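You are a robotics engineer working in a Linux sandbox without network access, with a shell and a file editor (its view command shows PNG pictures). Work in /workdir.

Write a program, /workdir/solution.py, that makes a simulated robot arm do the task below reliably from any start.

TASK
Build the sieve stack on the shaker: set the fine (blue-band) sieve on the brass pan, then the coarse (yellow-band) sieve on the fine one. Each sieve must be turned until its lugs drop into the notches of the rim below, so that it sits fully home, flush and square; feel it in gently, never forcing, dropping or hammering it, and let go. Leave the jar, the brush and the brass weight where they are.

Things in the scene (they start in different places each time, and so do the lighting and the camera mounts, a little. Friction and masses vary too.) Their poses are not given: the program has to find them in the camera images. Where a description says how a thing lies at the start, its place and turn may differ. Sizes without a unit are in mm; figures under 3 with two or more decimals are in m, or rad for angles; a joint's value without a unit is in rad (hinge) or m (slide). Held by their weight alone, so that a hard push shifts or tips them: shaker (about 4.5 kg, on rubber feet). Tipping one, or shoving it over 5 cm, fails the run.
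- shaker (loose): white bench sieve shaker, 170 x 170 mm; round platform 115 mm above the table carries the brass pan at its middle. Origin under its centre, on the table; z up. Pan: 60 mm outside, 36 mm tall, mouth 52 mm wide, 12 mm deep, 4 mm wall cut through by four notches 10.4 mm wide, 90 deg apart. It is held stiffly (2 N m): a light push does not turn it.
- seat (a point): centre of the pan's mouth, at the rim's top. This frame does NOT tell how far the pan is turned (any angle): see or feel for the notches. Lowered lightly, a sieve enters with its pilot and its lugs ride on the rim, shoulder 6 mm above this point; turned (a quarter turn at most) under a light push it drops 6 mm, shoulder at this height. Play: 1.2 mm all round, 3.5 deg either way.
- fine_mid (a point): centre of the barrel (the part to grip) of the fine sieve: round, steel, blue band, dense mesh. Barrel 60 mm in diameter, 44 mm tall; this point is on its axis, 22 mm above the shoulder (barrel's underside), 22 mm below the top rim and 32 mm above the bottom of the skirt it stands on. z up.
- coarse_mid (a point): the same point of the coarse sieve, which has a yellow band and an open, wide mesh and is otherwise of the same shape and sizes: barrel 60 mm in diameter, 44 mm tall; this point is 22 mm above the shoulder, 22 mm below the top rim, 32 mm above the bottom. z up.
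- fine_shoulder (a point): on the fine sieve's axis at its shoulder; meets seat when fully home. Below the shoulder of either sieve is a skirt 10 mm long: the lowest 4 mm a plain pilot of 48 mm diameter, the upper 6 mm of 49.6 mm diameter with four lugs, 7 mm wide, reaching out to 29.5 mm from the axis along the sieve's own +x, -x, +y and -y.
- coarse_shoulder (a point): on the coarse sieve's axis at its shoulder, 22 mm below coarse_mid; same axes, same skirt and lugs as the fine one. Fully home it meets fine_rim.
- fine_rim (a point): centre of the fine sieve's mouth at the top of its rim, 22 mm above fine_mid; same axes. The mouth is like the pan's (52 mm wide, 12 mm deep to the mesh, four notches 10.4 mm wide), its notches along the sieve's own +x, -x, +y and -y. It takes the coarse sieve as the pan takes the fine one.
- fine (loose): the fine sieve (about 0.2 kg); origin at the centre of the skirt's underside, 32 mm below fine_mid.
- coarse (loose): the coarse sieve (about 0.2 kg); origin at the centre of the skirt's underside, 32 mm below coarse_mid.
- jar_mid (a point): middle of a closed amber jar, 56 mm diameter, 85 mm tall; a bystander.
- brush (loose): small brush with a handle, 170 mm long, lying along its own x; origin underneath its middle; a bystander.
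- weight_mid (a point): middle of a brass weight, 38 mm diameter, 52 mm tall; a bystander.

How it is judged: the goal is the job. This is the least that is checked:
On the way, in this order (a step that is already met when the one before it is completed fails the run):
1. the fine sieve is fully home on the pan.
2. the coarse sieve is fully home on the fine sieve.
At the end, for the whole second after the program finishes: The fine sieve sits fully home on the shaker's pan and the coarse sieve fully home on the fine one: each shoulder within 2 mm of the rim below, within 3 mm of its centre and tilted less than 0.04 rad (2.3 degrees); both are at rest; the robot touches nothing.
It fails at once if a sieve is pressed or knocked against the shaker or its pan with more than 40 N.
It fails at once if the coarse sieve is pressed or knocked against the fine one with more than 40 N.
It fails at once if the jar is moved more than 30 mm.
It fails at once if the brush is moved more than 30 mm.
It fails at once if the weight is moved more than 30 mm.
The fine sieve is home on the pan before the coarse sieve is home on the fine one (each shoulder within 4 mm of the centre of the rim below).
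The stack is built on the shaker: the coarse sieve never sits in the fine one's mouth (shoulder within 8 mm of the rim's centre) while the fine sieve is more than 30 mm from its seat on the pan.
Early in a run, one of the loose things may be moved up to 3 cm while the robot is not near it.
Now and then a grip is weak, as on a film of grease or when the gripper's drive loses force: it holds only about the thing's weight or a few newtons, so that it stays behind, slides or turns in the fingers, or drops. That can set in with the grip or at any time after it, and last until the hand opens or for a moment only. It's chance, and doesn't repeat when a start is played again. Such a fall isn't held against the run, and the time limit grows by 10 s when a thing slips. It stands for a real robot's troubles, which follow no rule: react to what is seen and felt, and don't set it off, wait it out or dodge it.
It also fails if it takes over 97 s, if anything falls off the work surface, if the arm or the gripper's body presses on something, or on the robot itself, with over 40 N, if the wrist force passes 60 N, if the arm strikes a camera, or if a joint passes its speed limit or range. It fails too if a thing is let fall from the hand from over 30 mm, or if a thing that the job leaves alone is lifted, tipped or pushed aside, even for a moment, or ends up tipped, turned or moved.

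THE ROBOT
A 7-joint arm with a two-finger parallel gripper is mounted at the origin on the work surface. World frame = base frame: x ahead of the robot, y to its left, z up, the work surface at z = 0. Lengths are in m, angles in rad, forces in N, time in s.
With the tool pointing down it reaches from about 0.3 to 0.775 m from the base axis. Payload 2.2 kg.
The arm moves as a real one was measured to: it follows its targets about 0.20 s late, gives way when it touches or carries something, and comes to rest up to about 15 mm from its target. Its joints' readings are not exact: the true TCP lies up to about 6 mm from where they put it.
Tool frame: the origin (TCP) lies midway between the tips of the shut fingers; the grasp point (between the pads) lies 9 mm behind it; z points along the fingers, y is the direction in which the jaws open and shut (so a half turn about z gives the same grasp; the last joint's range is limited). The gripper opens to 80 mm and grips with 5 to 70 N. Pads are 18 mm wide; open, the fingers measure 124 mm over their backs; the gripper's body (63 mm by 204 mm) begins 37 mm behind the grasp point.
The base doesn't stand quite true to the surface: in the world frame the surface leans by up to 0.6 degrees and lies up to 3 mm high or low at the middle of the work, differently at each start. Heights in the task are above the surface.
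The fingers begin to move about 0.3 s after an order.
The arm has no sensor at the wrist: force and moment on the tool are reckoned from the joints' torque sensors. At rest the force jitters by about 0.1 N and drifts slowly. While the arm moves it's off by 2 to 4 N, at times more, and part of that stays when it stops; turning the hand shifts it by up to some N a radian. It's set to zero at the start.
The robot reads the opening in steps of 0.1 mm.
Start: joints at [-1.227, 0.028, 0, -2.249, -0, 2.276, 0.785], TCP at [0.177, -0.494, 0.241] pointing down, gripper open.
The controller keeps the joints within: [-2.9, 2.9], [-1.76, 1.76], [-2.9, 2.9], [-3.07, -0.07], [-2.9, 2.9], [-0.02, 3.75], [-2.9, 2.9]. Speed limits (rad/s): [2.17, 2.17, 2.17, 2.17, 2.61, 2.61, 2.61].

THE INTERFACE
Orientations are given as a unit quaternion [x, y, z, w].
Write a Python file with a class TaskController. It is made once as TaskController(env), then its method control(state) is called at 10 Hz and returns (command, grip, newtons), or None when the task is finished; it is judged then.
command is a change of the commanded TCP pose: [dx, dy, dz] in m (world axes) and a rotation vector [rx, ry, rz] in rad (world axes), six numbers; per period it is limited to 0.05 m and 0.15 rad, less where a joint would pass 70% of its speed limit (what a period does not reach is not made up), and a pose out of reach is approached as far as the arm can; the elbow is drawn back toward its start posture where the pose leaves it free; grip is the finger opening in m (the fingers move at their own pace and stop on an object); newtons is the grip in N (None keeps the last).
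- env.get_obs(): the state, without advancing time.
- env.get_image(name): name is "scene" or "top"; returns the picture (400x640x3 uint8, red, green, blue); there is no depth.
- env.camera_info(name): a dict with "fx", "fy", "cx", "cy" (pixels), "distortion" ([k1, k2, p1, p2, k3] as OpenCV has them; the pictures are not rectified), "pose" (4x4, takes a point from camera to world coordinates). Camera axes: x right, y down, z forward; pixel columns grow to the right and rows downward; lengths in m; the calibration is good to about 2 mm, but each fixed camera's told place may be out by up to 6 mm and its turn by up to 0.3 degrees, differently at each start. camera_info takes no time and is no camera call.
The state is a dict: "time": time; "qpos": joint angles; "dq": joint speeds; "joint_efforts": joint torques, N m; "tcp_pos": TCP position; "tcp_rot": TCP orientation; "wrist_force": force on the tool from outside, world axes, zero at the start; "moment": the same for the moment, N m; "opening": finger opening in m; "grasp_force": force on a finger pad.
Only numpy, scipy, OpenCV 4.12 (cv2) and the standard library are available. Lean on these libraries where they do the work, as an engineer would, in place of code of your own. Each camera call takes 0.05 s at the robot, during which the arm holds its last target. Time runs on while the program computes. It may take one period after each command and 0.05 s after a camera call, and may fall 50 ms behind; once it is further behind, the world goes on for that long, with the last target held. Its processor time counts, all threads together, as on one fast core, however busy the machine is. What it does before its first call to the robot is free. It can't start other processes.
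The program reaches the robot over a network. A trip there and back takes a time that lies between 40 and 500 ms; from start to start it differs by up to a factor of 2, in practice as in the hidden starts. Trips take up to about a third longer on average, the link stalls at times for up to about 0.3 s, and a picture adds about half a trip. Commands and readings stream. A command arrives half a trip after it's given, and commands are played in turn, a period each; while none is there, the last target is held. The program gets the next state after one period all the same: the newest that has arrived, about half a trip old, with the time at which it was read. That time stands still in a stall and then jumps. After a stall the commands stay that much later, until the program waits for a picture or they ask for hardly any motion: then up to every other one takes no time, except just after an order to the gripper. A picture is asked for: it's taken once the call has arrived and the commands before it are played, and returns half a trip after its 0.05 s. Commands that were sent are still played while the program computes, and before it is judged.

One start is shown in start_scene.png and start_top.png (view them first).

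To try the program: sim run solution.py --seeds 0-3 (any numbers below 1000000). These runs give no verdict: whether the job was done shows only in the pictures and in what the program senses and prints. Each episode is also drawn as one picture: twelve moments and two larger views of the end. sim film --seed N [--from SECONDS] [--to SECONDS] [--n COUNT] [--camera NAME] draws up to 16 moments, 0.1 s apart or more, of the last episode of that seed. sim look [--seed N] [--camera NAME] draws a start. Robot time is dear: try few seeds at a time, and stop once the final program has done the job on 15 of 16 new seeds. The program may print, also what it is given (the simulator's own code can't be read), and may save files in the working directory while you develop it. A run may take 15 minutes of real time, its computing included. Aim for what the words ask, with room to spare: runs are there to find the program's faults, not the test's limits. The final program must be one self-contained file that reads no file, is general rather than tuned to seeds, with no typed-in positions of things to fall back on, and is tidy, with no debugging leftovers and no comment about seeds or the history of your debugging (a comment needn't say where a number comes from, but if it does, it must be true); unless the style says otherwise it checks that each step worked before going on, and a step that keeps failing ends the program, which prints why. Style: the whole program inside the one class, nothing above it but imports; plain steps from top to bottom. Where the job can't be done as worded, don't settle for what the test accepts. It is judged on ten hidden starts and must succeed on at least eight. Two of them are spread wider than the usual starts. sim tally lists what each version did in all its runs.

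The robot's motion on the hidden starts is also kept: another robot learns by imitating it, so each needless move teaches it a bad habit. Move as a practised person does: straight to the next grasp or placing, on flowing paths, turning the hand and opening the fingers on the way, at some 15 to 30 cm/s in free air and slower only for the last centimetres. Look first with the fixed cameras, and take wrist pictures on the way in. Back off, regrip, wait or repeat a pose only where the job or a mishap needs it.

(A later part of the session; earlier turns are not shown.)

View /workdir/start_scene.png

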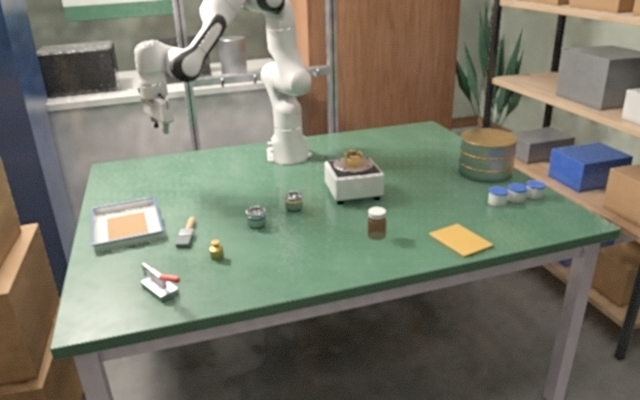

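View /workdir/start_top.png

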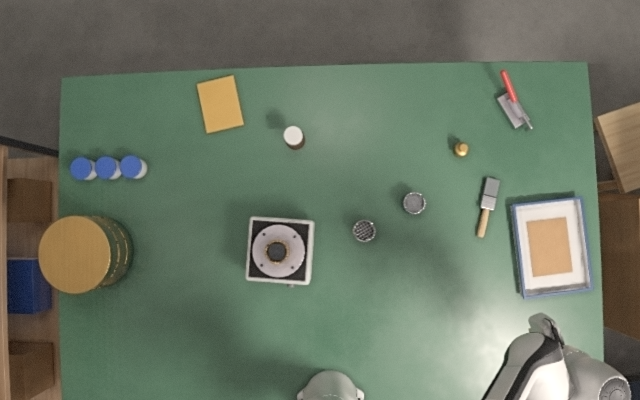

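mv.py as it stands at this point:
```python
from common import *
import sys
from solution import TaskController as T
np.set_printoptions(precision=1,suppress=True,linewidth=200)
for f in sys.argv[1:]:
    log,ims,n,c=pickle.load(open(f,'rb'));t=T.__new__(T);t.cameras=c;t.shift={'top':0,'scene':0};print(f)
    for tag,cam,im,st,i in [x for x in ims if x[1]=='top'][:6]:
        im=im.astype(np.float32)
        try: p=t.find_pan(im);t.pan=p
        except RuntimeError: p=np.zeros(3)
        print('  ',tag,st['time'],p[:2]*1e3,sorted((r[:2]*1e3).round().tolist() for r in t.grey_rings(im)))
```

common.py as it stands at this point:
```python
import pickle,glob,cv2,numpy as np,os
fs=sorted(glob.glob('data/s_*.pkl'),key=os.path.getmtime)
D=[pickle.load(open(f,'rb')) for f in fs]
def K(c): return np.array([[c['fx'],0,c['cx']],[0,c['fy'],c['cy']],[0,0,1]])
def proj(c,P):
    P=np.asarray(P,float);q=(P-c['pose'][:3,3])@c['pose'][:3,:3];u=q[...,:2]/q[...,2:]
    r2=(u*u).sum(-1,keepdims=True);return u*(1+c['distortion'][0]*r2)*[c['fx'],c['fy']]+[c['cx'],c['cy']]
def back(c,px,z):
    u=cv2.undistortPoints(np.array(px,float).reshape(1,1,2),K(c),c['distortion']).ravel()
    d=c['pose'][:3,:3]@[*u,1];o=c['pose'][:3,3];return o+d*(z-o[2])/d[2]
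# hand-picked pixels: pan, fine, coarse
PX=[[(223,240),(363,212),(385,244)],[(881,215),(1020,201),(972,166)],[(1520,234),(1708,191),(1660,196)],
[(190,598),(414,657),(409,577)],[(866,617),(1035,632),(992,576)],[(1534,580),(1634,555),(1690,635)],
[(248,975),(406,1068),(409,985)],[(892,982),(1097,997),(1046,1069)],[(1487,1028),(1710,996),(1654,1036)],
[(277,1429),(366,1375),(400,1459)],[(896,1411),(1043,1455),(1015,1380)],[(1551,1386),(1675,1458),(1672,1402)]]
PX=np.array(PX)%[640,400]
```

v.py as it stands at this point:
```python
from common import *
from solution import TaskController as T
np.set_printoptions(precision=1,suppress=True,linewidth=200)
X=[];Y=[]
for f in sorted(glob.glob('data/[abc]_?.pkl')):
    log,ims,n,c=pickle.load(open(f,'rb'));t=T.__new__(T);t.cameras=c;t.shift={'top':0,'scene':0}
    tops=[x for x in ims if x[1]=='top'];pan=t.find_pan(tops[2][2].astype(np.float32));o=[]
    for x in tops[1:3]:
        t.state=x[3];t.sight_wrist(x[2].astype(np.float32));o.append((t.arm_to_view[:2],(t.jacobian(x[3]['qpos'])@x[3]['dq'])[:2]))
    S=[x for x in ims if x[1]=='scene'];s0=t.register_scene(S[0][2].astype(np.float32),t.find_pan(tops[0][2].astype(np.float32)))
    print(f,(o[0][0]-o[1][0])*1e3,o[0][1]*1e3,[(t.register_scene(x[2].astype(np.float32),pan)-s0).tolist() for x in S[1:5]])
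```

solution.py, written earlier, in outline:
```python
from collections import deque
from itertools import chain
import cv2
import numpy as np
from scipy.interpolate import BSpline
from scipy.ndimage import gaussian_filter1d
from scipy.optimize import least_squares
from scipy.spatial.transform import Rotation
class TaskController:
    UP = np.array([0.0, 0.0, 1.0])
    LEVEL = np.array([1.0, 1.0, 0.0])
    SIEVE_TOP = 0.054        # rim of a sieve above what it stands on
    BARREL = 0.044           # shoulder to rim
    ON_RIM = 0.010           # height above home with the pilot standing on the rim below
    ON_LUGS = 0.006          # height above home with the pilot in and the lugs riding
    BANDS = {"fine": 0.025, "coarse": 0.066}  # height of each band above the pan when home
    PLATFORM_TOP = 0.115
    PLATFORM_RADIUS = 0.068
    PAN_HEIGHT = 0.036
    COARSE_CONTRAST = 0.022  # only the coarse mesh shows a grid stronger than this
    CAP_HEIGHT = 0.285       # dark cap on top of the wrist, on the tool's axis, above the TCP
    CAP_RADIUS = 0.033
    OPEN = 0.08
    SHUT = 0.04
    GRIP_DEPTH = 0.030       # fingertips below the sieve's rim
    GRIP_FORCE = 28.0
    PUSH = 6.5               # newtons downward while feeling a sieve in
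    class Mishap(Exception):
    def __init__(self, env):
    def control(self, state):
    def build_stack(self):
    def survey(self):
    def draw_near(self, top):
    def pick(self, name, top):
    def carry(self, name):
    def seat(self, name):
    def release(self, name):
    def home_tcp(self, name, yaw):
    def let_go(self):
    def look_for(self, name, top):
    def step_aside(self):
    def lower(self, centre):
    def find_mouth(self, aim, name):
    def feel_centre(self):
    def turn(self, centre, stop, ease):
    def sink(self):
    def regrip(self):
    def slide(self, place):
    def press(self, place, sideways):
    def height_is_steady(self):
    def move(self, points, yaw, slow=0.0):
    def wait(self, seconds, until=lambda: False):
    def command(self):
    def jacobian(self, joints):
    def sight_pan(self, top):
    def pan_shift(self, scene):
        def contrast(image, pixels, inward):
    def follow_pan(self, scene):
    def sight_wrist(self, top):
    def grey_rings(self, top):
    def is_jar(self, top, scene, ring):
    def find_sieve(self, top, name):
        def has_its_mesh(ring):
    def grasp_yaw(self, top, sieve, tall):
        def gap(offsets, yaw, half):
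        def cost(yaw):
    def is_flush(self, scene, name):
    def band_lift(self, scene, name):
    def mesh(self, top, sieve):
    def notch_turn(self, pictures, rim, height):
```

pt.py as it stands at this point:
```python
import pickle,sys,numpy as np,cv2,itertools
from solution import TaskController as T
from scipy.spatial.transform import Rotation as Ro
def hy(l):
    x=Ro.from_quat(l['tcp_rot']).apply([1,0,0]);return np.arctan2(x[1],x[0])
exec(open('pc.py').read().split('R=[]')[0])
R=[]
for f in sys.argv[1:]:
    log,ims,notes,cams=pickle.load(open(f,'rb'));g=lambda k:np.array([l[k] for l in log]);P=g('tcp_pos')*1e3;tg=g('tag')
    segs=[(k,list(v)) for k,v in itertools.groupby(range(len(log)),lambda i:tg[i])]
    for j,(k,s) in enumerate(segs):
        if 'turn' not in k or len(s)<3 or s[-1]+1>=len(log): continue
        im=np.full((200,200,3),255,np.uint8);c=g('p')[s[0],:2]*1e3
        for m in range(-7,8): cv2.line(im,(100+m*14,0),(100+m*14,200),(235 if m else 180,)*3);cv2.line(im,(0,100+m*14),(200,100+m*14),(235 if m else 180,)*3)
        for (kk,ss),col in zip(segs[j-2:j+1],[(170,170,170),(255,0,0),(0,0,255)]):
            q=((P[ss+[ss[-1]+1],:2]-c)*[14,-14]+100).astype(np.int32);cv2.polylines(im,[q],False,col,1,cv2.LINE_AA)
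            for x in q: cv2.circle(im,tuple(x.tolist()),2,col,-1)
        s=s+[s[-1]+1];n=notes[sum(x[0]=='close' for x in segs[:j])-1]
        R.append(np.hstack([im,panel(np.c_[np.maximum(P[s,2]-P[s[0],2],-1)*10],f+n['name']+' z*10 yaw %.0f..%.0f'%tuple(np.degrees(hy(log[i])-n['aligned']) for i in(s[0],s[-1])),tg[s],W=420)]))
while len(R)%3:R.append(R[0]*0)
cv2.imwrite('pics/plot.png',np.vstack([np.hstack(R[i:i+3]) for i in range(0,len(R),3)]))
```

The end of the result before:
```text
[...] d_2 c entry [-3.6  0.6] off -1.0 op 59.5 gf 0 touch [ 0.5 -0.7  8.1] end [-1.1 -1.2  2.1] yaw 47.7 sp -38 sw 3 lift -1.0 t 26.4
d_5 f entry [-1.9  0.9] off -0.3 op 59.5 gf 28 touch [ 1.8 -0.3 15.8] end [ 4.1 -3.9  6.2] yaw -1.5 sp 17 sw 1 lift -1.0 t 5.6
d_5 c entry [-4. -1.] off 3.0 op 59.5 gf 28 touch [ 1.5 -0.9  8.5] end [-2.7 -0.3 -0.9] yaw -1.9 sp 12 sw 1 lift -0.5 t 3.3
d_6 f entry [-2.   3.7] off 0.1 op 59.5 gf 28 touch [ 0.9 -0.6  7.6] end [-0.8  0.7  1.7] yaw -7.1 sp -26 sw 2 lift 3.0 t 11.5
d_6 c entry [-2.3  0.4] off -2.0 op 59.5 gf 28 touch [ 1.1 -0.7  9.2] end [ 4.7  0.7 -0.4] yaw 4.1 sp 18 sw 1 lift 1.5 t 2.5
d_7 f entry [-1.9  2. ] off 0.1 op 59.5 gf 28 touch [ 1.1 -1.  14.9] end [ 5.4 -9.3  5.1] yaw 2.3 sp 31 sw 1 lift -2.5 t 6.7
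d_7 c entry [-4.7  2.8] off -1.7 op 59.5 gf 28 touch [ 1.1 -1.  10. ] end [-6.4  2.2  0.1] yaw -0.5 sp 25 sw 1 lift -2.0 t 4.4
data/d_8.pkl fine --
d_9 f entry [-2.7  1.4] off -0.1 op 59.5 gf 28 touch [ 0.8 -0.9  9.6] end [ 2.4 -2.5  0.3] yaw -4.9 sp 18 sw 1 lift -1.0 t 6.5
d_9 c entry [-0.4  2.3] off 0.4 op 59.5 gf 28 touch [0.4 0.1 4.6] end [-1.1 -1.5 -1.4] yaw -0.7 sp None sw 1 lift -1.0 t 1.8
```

```bash
cd /workdir; sed -i "s/x\[0\]=='close'/x[0]=='carry'/" pt.py; python3 pt.py data/d_{2,6,8,10,5,7,9,11}.pkl && cp pics/plot.png pics/pt.png; python3 pc.py data/d_{2,6,8,10}.pkl; python3 mv.py data/d_8.pkl
```

View /workdir/pics/pt.png

View /workdir/pics/plot.png

View /workdir/pics/z0.png

```text
data/d_8.pkl
Traceback (most recent call last):
  File "/workdir/mv.py", line 9, in <module>
    try: p=t.find_pan(im);t.pan=p
           ^^^^^^^^^^
AttributeError: 'TaskController' object has no attribute 'find_pan'
```

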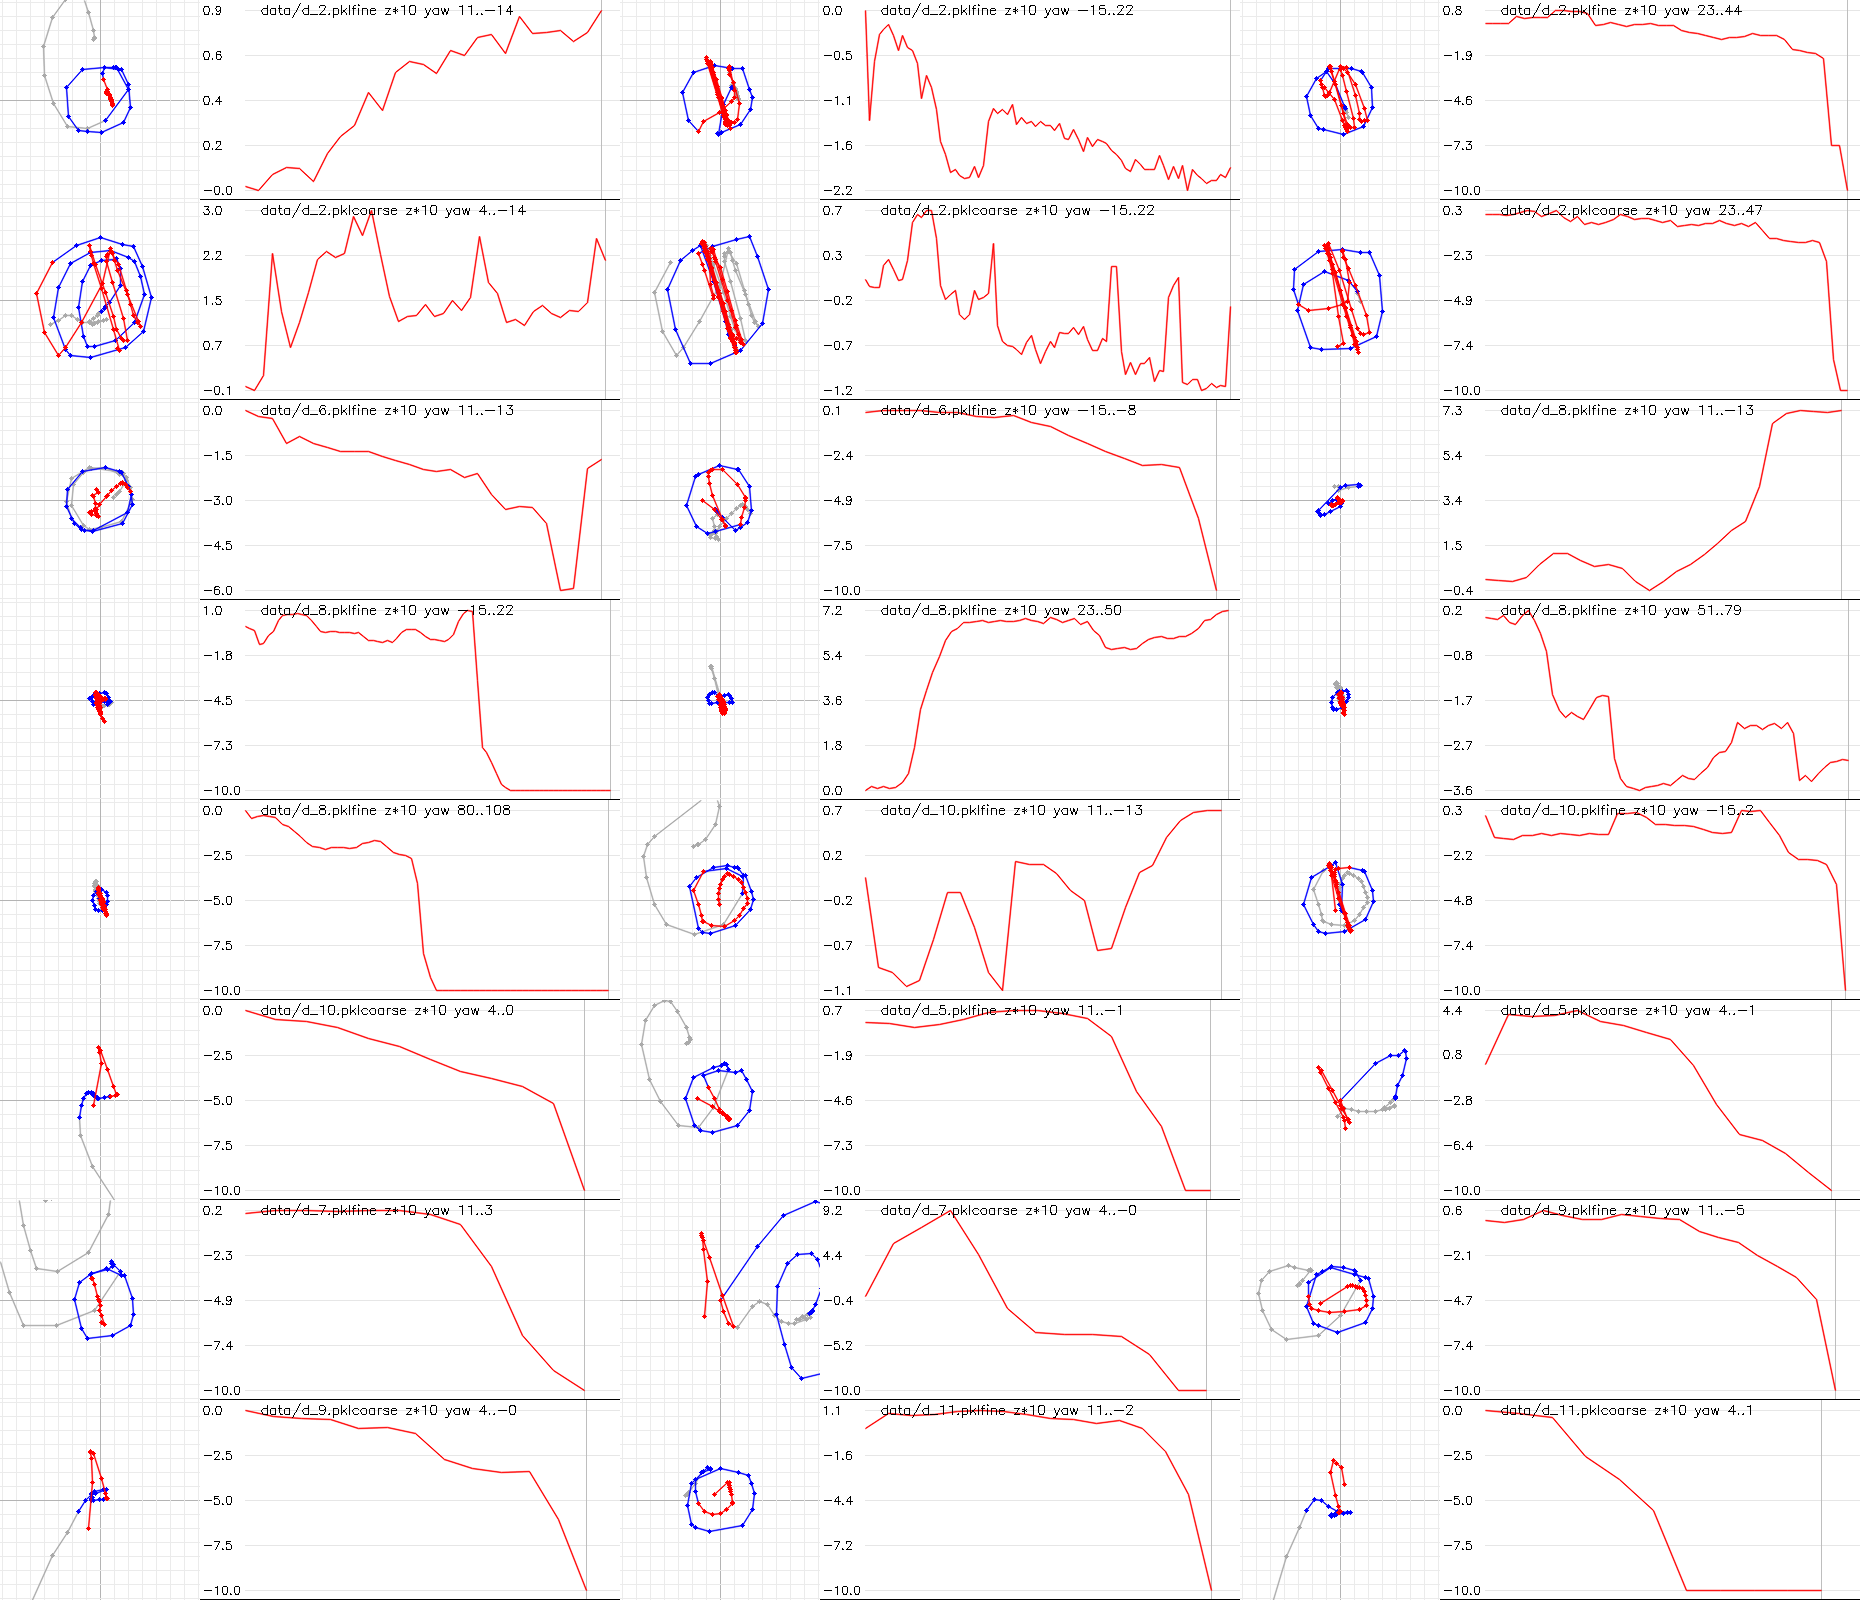

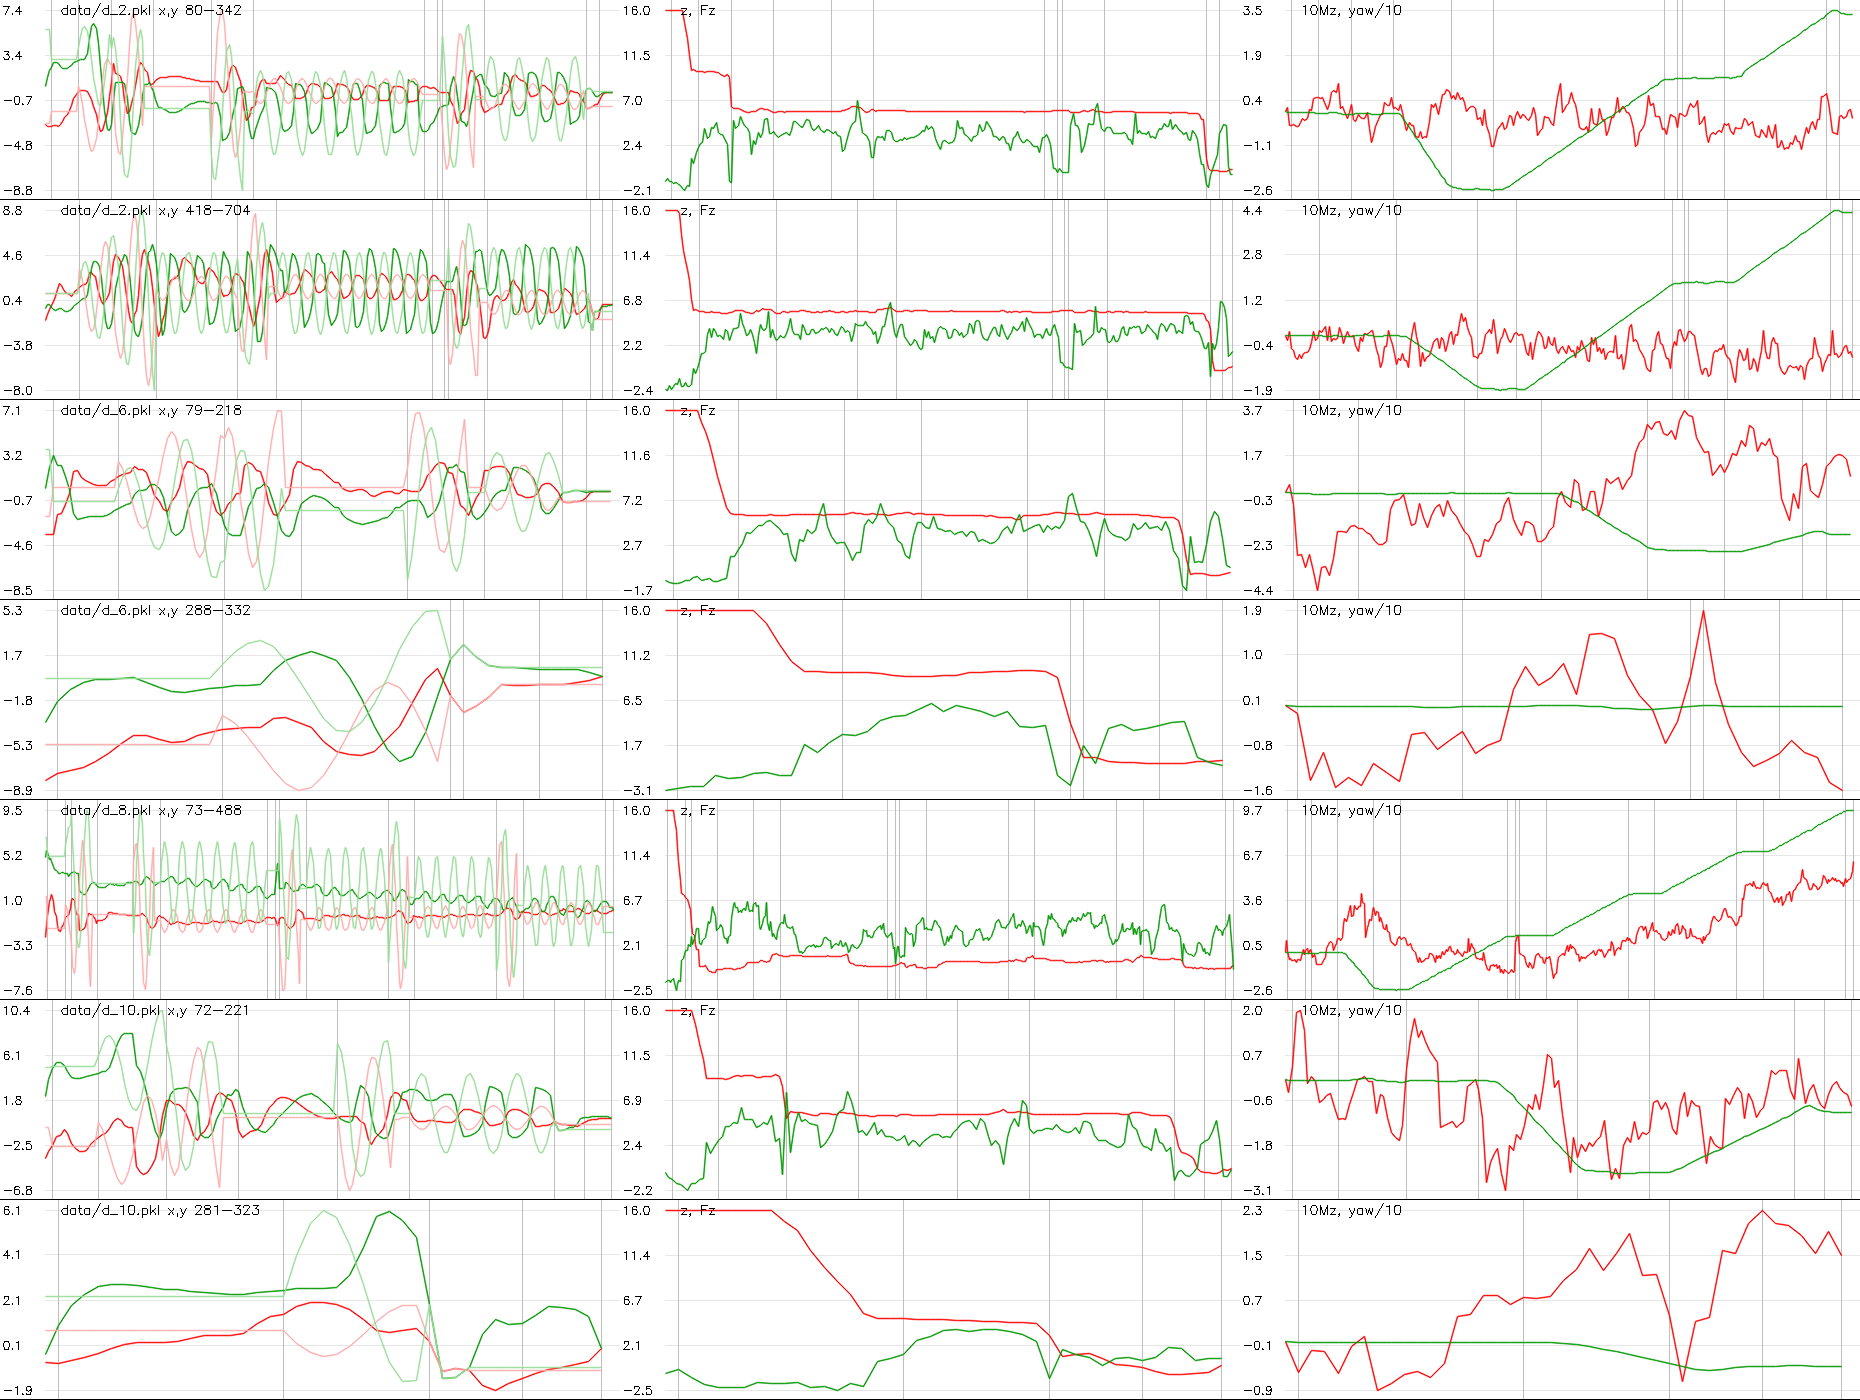

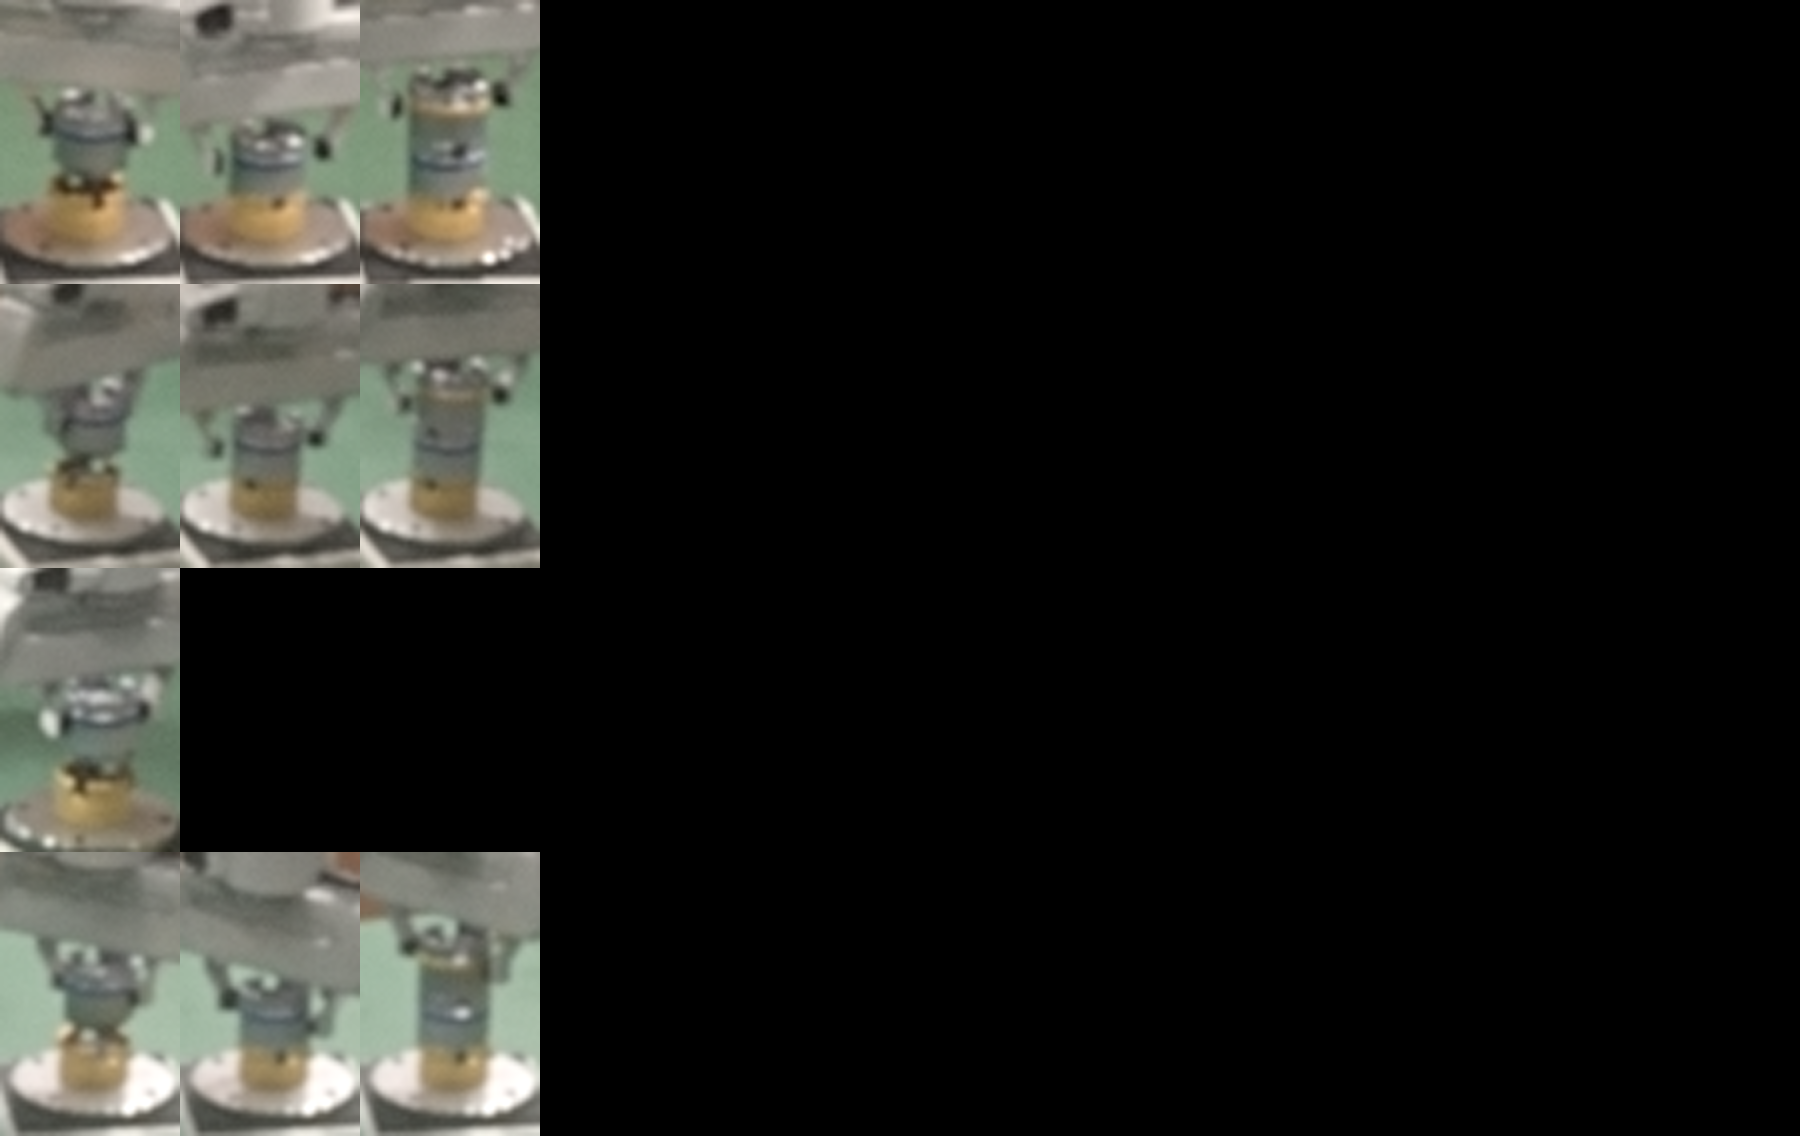

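```bash
cd /workdir; cat > v.py <<'E'
from common import *
from solution import TaskController as T
np.set_printoptions(precision=1,suppress=True,linewidth=200)
log,ims,n,c=pickle.load(open('data/d_8.pkl','rb'));t=T.__new__(T);t.cameras=c;t.shift={'top':0,'scene':0};n=n[0]
print(n['aim']*1e3,n.get('spiral'))
for i in list(range(76,112,2))+list(range(228,246,2)):
    l=log[i];print(i,l['tag'],(l['tcp_pos']-n['aim'])*1e3,l['wrist_force'],round(l['opening']*1e3,1),round(l['grasp_force'],1))
R=[cv2.resize(cv2.getRectSubPix(im,(61,61),tuple(t.project(cam,n['pan']+[0,0,.03]))),None,fx=7,fy=7,interpolation=cv2.INTER_CUBIC) for _,cam,im,_,_ in [ims[0],ims[4]]+ims[-2:]]
cv2.imwrite('pics/z0.png',np.hstack(R)[...,::-1])
E
python3 v.py; cp $(ls -t pics/film_*_8.png | head -1) pics/f.png
cat > cal.py <<'E'
from common import *
import sys
from scipy.spatial.transform import Rotation as Ro
np.set_printoptions(precision=1,suppress=True,linewidth=200)
def xh(l): return Ro.from_quat(l['tcp_rot']).apply([1,0,0])[:2]
def basis(l,c):
    p=l['tcp_pos'];r=p[:2]/np.linalg.norm(p[:2]);o=c['top']['pose'][:3,3];x=xh(l)
    return np.c_[r,[-r[1],r[0]],(p-o)[:2]/(o[2]-p[2]-.285),x,[-x[1],x[0]]]
A=[];Y=[];N=[]
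for f in sys.argv[1:]:
    log,ims,ns,c=pickle.load(open(f,'rb'));ns=[n for n in ns if 'end' in n]
    if len(ns)!=2: continue
    for n in ns:
        x1=xh(n['end']);E=(n['end']['tcp_pos']-n['pan']+ns[0]['cap1'])[:2]+n['off']*x1
        A.append(-basis(n['end'],c)+np.outer(x1,xh(n['grasp'])@basis(n['grasp'],c)));Y.append(E*1e3+[.7,.3]);N.append(f+n['name'][0])
A=np.array(A);Y=np.array(Y)
for cols in([],[0,1],[2],[0,1,2,3,4],[0,1,2]):
    x=np.linalg.lstsq(A[...,cols].reshape(len(Y)*2,len(cols)),Y.ravel(),rcond=None)[0];r=Y-A[...,cols]@x;print(cols,x,np.sqrt((r**2).mean(0)))
print({k[5:].replace('.pkl',''):v.round(1).tolist() for k,v in zip(N,r)})
E
python3 cal.py data/[cd]_*.pkl
```

View /workdir/pics/z0.png

View /workdir/pics/f.png

```text
[601.8 169.9 165.2] 4
76 lower [ 2.5 -0.2 22.7] [ 8.1  1.4 -1.5] 59.5 28.0
78 lower [ 3.2 -0.4 22. ] [ 7.8  1.9 -1.5] 59.5 28.0
80 lower [ 1.6 -1.2 17.6] [ 7.2  2.2 -1.8] 59.5 28.0
82 lower [ 0.3 -1.4 14.6] [ 7.5  2.  -1.9] 59.5 28.0
84 lower [-0.3 -1.5 11.3] [ 7.9  1.8 -1.7] 59.5 28.0
86 lower [ 0.4 -1.5  9.8] [6.9 1.1 0.7] 59.5 28.0
88 find_mouth [ 1.  -1.5  9.5] [7.1 0.9 1.6] 59.5 28.0
90 find_mouth [ 1.2 -1.8  9. ] [8.  0.3 2.2] 59.5 28.0
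92 feel_centre [ 2.6 -1.5  6.8] [ 8.1 -1.6  3. ] 59.5 28.0
94 feel_centre [ 2.7 -1.4  5.6] [ 9.4 -2.4  2.8] 59.5 28.0
96 feel_centre [ 1.3 -1.6  4.2] [ 9.9 -1.2  3.8] 59.5 28.0
98 feel_centre [-0.3 -3.2  2.4] [10.3  3.7  2.3] 59.5 28.0
100 feel_centre [-0.2 -3.5  2.4] [8.9 5.3 2.5] 59.5 28.0
102 feel_centre [ 0.2 -3.5  2.4] [5.4 4.5 2.8] 59.5 28.0
104 feel_centre [ 1.3 -3.   2. ] [2.5 0.3 4.5] 59.5 28.0
106 feel_centre [ 1.3 -2.6  1.9] [ 3.4 -3.3  4.5] 59.5 28.0
108 feel_centre [ 1.1 -2.4  1.8] [ 6.2 -4.   5.6] 59.5 28.0
110 feel_centre [ 0.5 -2.7  2. ] [10.1 -0.3  3.6] 59.5 28.0
228 turn [ 0.6 -2.9  2.3] [ 6.5 -2.2  4.1] 59.5 28.0
230 turn [ 0.7 -3.4  2.3] [7.1 1.6 4.4] 59.5 28.0
232 turn [ 1.  -3.9  2.4] [8.8 3.3 2.9] 59.5 28.0
234 let_go [ 1.  -3.8  2.4] [9.1 2.2 3.1] 59.5 28.0
236 let_go [ 0.9 -3.5  2.4] [ 9.6 -0.5  3.4] 59.5 28.0
238 let_go [ 1.  -3.5  2.5] [ 9.3 -0.5  1.8] 59.5 28.0
240 regrip [ 0.4 -1.4  2.5] [ 8.6  1.4 -0.2] 75.2 0.0
242 regrip [ 0.2 -0.6  2.5] [8.6 0.9 0. ] 79.9 0.0
244 regrip [ 0.2 -0.6  2.5] [ 8.6  1.  -0.2] 79.9 0.0
[] [] [2.9 4.1]
[0, 1] [-0.9  3.8] [1.5 2.5]
[2] [5.6] [3.2 3.4]
[0, 1, 2, 3, 4] [   0.3    4.2   -2.8 -168.7   -0.7] [1.5 2.4]
[0, 1, 2] [-0.   4.2 -3.4] [1.5 2.4]
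{'c_0f': [-0.8, -0.4], 'c_0c': [-1.7, -3.0], 'c_1f': [1.9, -0.3], 'c_1c': [2.3, 0.1], 'c_3f': [-1.9, 2.9], 'c_3c': [-1.3, 4.8], 'c_4f': [0.4, -0.4], 'c_4c': [-0.3, -0.8], 'd_10f': [0.7, 0.4], 'd_10c': [0.0, -3.5], 'd_11f': [0.8, 2.7], 'd_11c': [2.5, 0.7], 'd_2f': [-2.0, 0.0], 'd_2c': [-1.8, -2.1], 'd_5f': [0.4, -1.8], 'd_5c': [-0.1, -2.2], 'd_6f': [0.7, 3.2], 'd_6c': [2.9, 3.9], 'd_7f': [1.3, -2.1], 'd_7c': [-2.3, -3.6], 'd_9f': [-0.4, 2.9], 'd_9c': [0.8, -0.4]}
```

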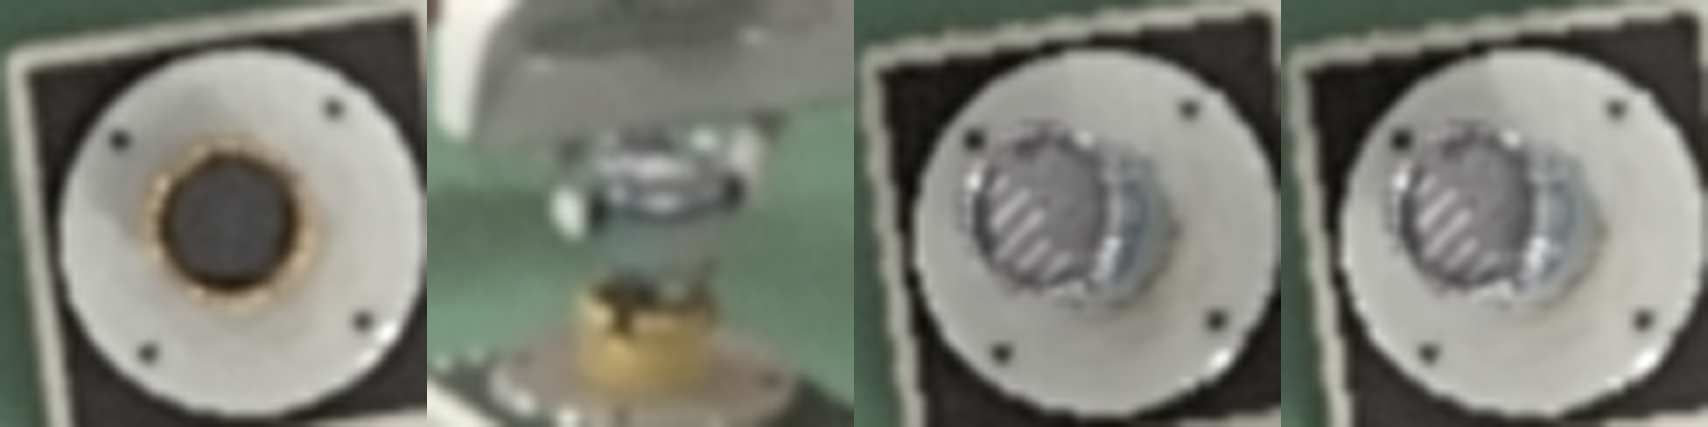

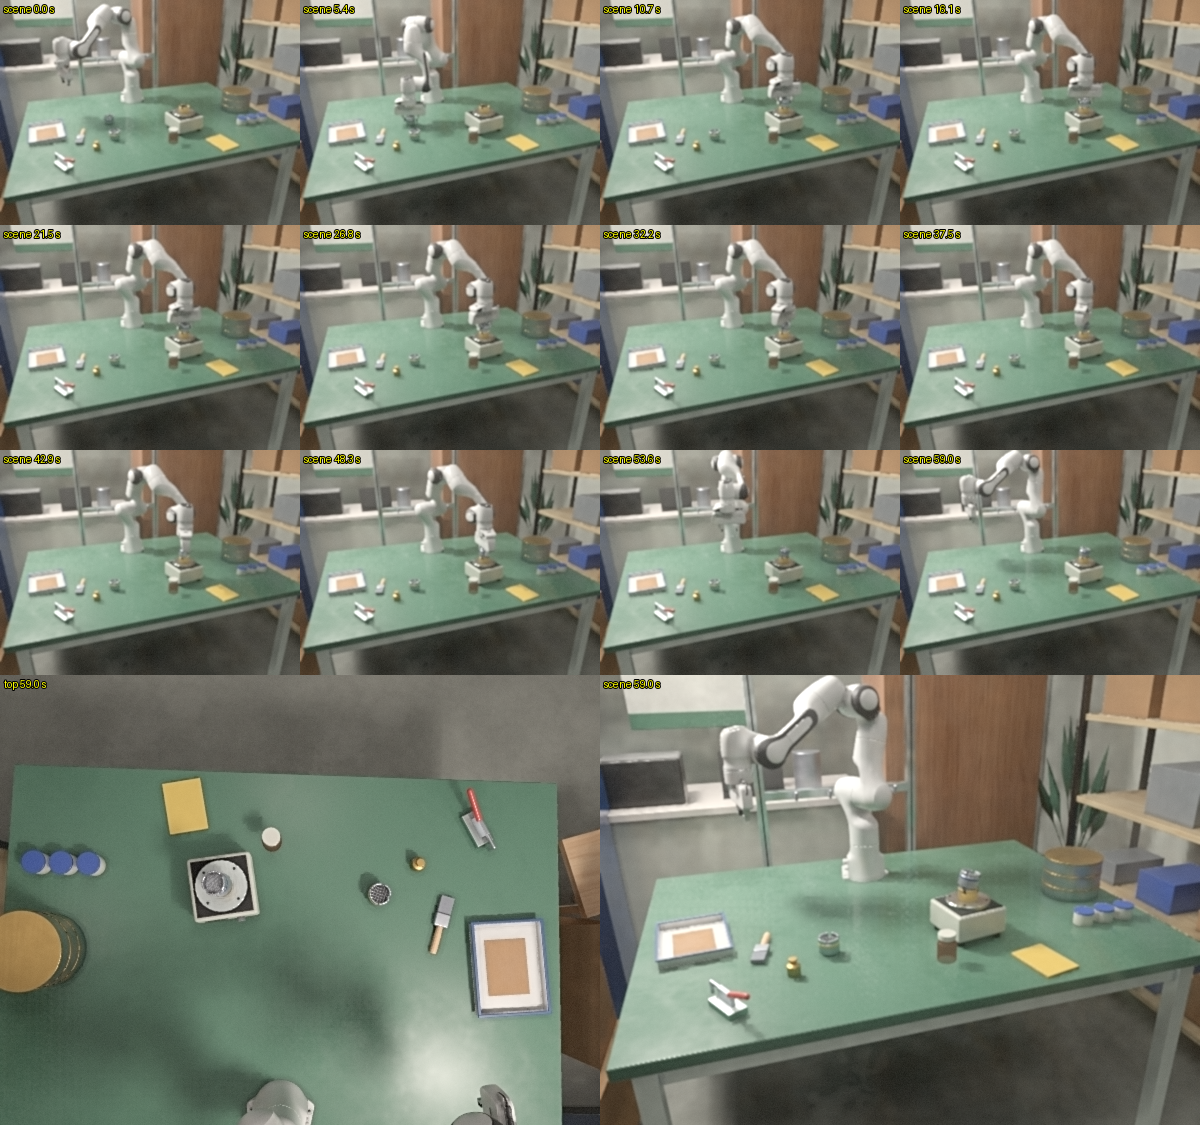

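```bash
cd /workdir; python3 - <<'E'
import subprocess,cv2,numpy as np
R=[]
for t in(9.9,11.6,16,26.2,35,56):
    o=subprocess.run(f'sim film --seed 8 --from {t} --to {t+.1} --n 1 --camera scene',shell=True,capture_output=True,text=True);p=o.stdout.split()[-1];im=cv2.imread(p);k=im.shape[1]/640
    R.append(cv2.resize(im[int(140*k):int(205*k),int(368*k):int(413*k)],(315,455),interpolation=cv2.INTER_CUBIC))
print(im.shape,o.stdout);cv2.imwrite('pics/z0.png',np.hstack(R))
E
python3 pl.py data/d_8.pkl 76 330
```

View /workdir/pics/z0.png

```text
(450, 1200, 3) picture: /workdir/pics/part_5_8.png
```

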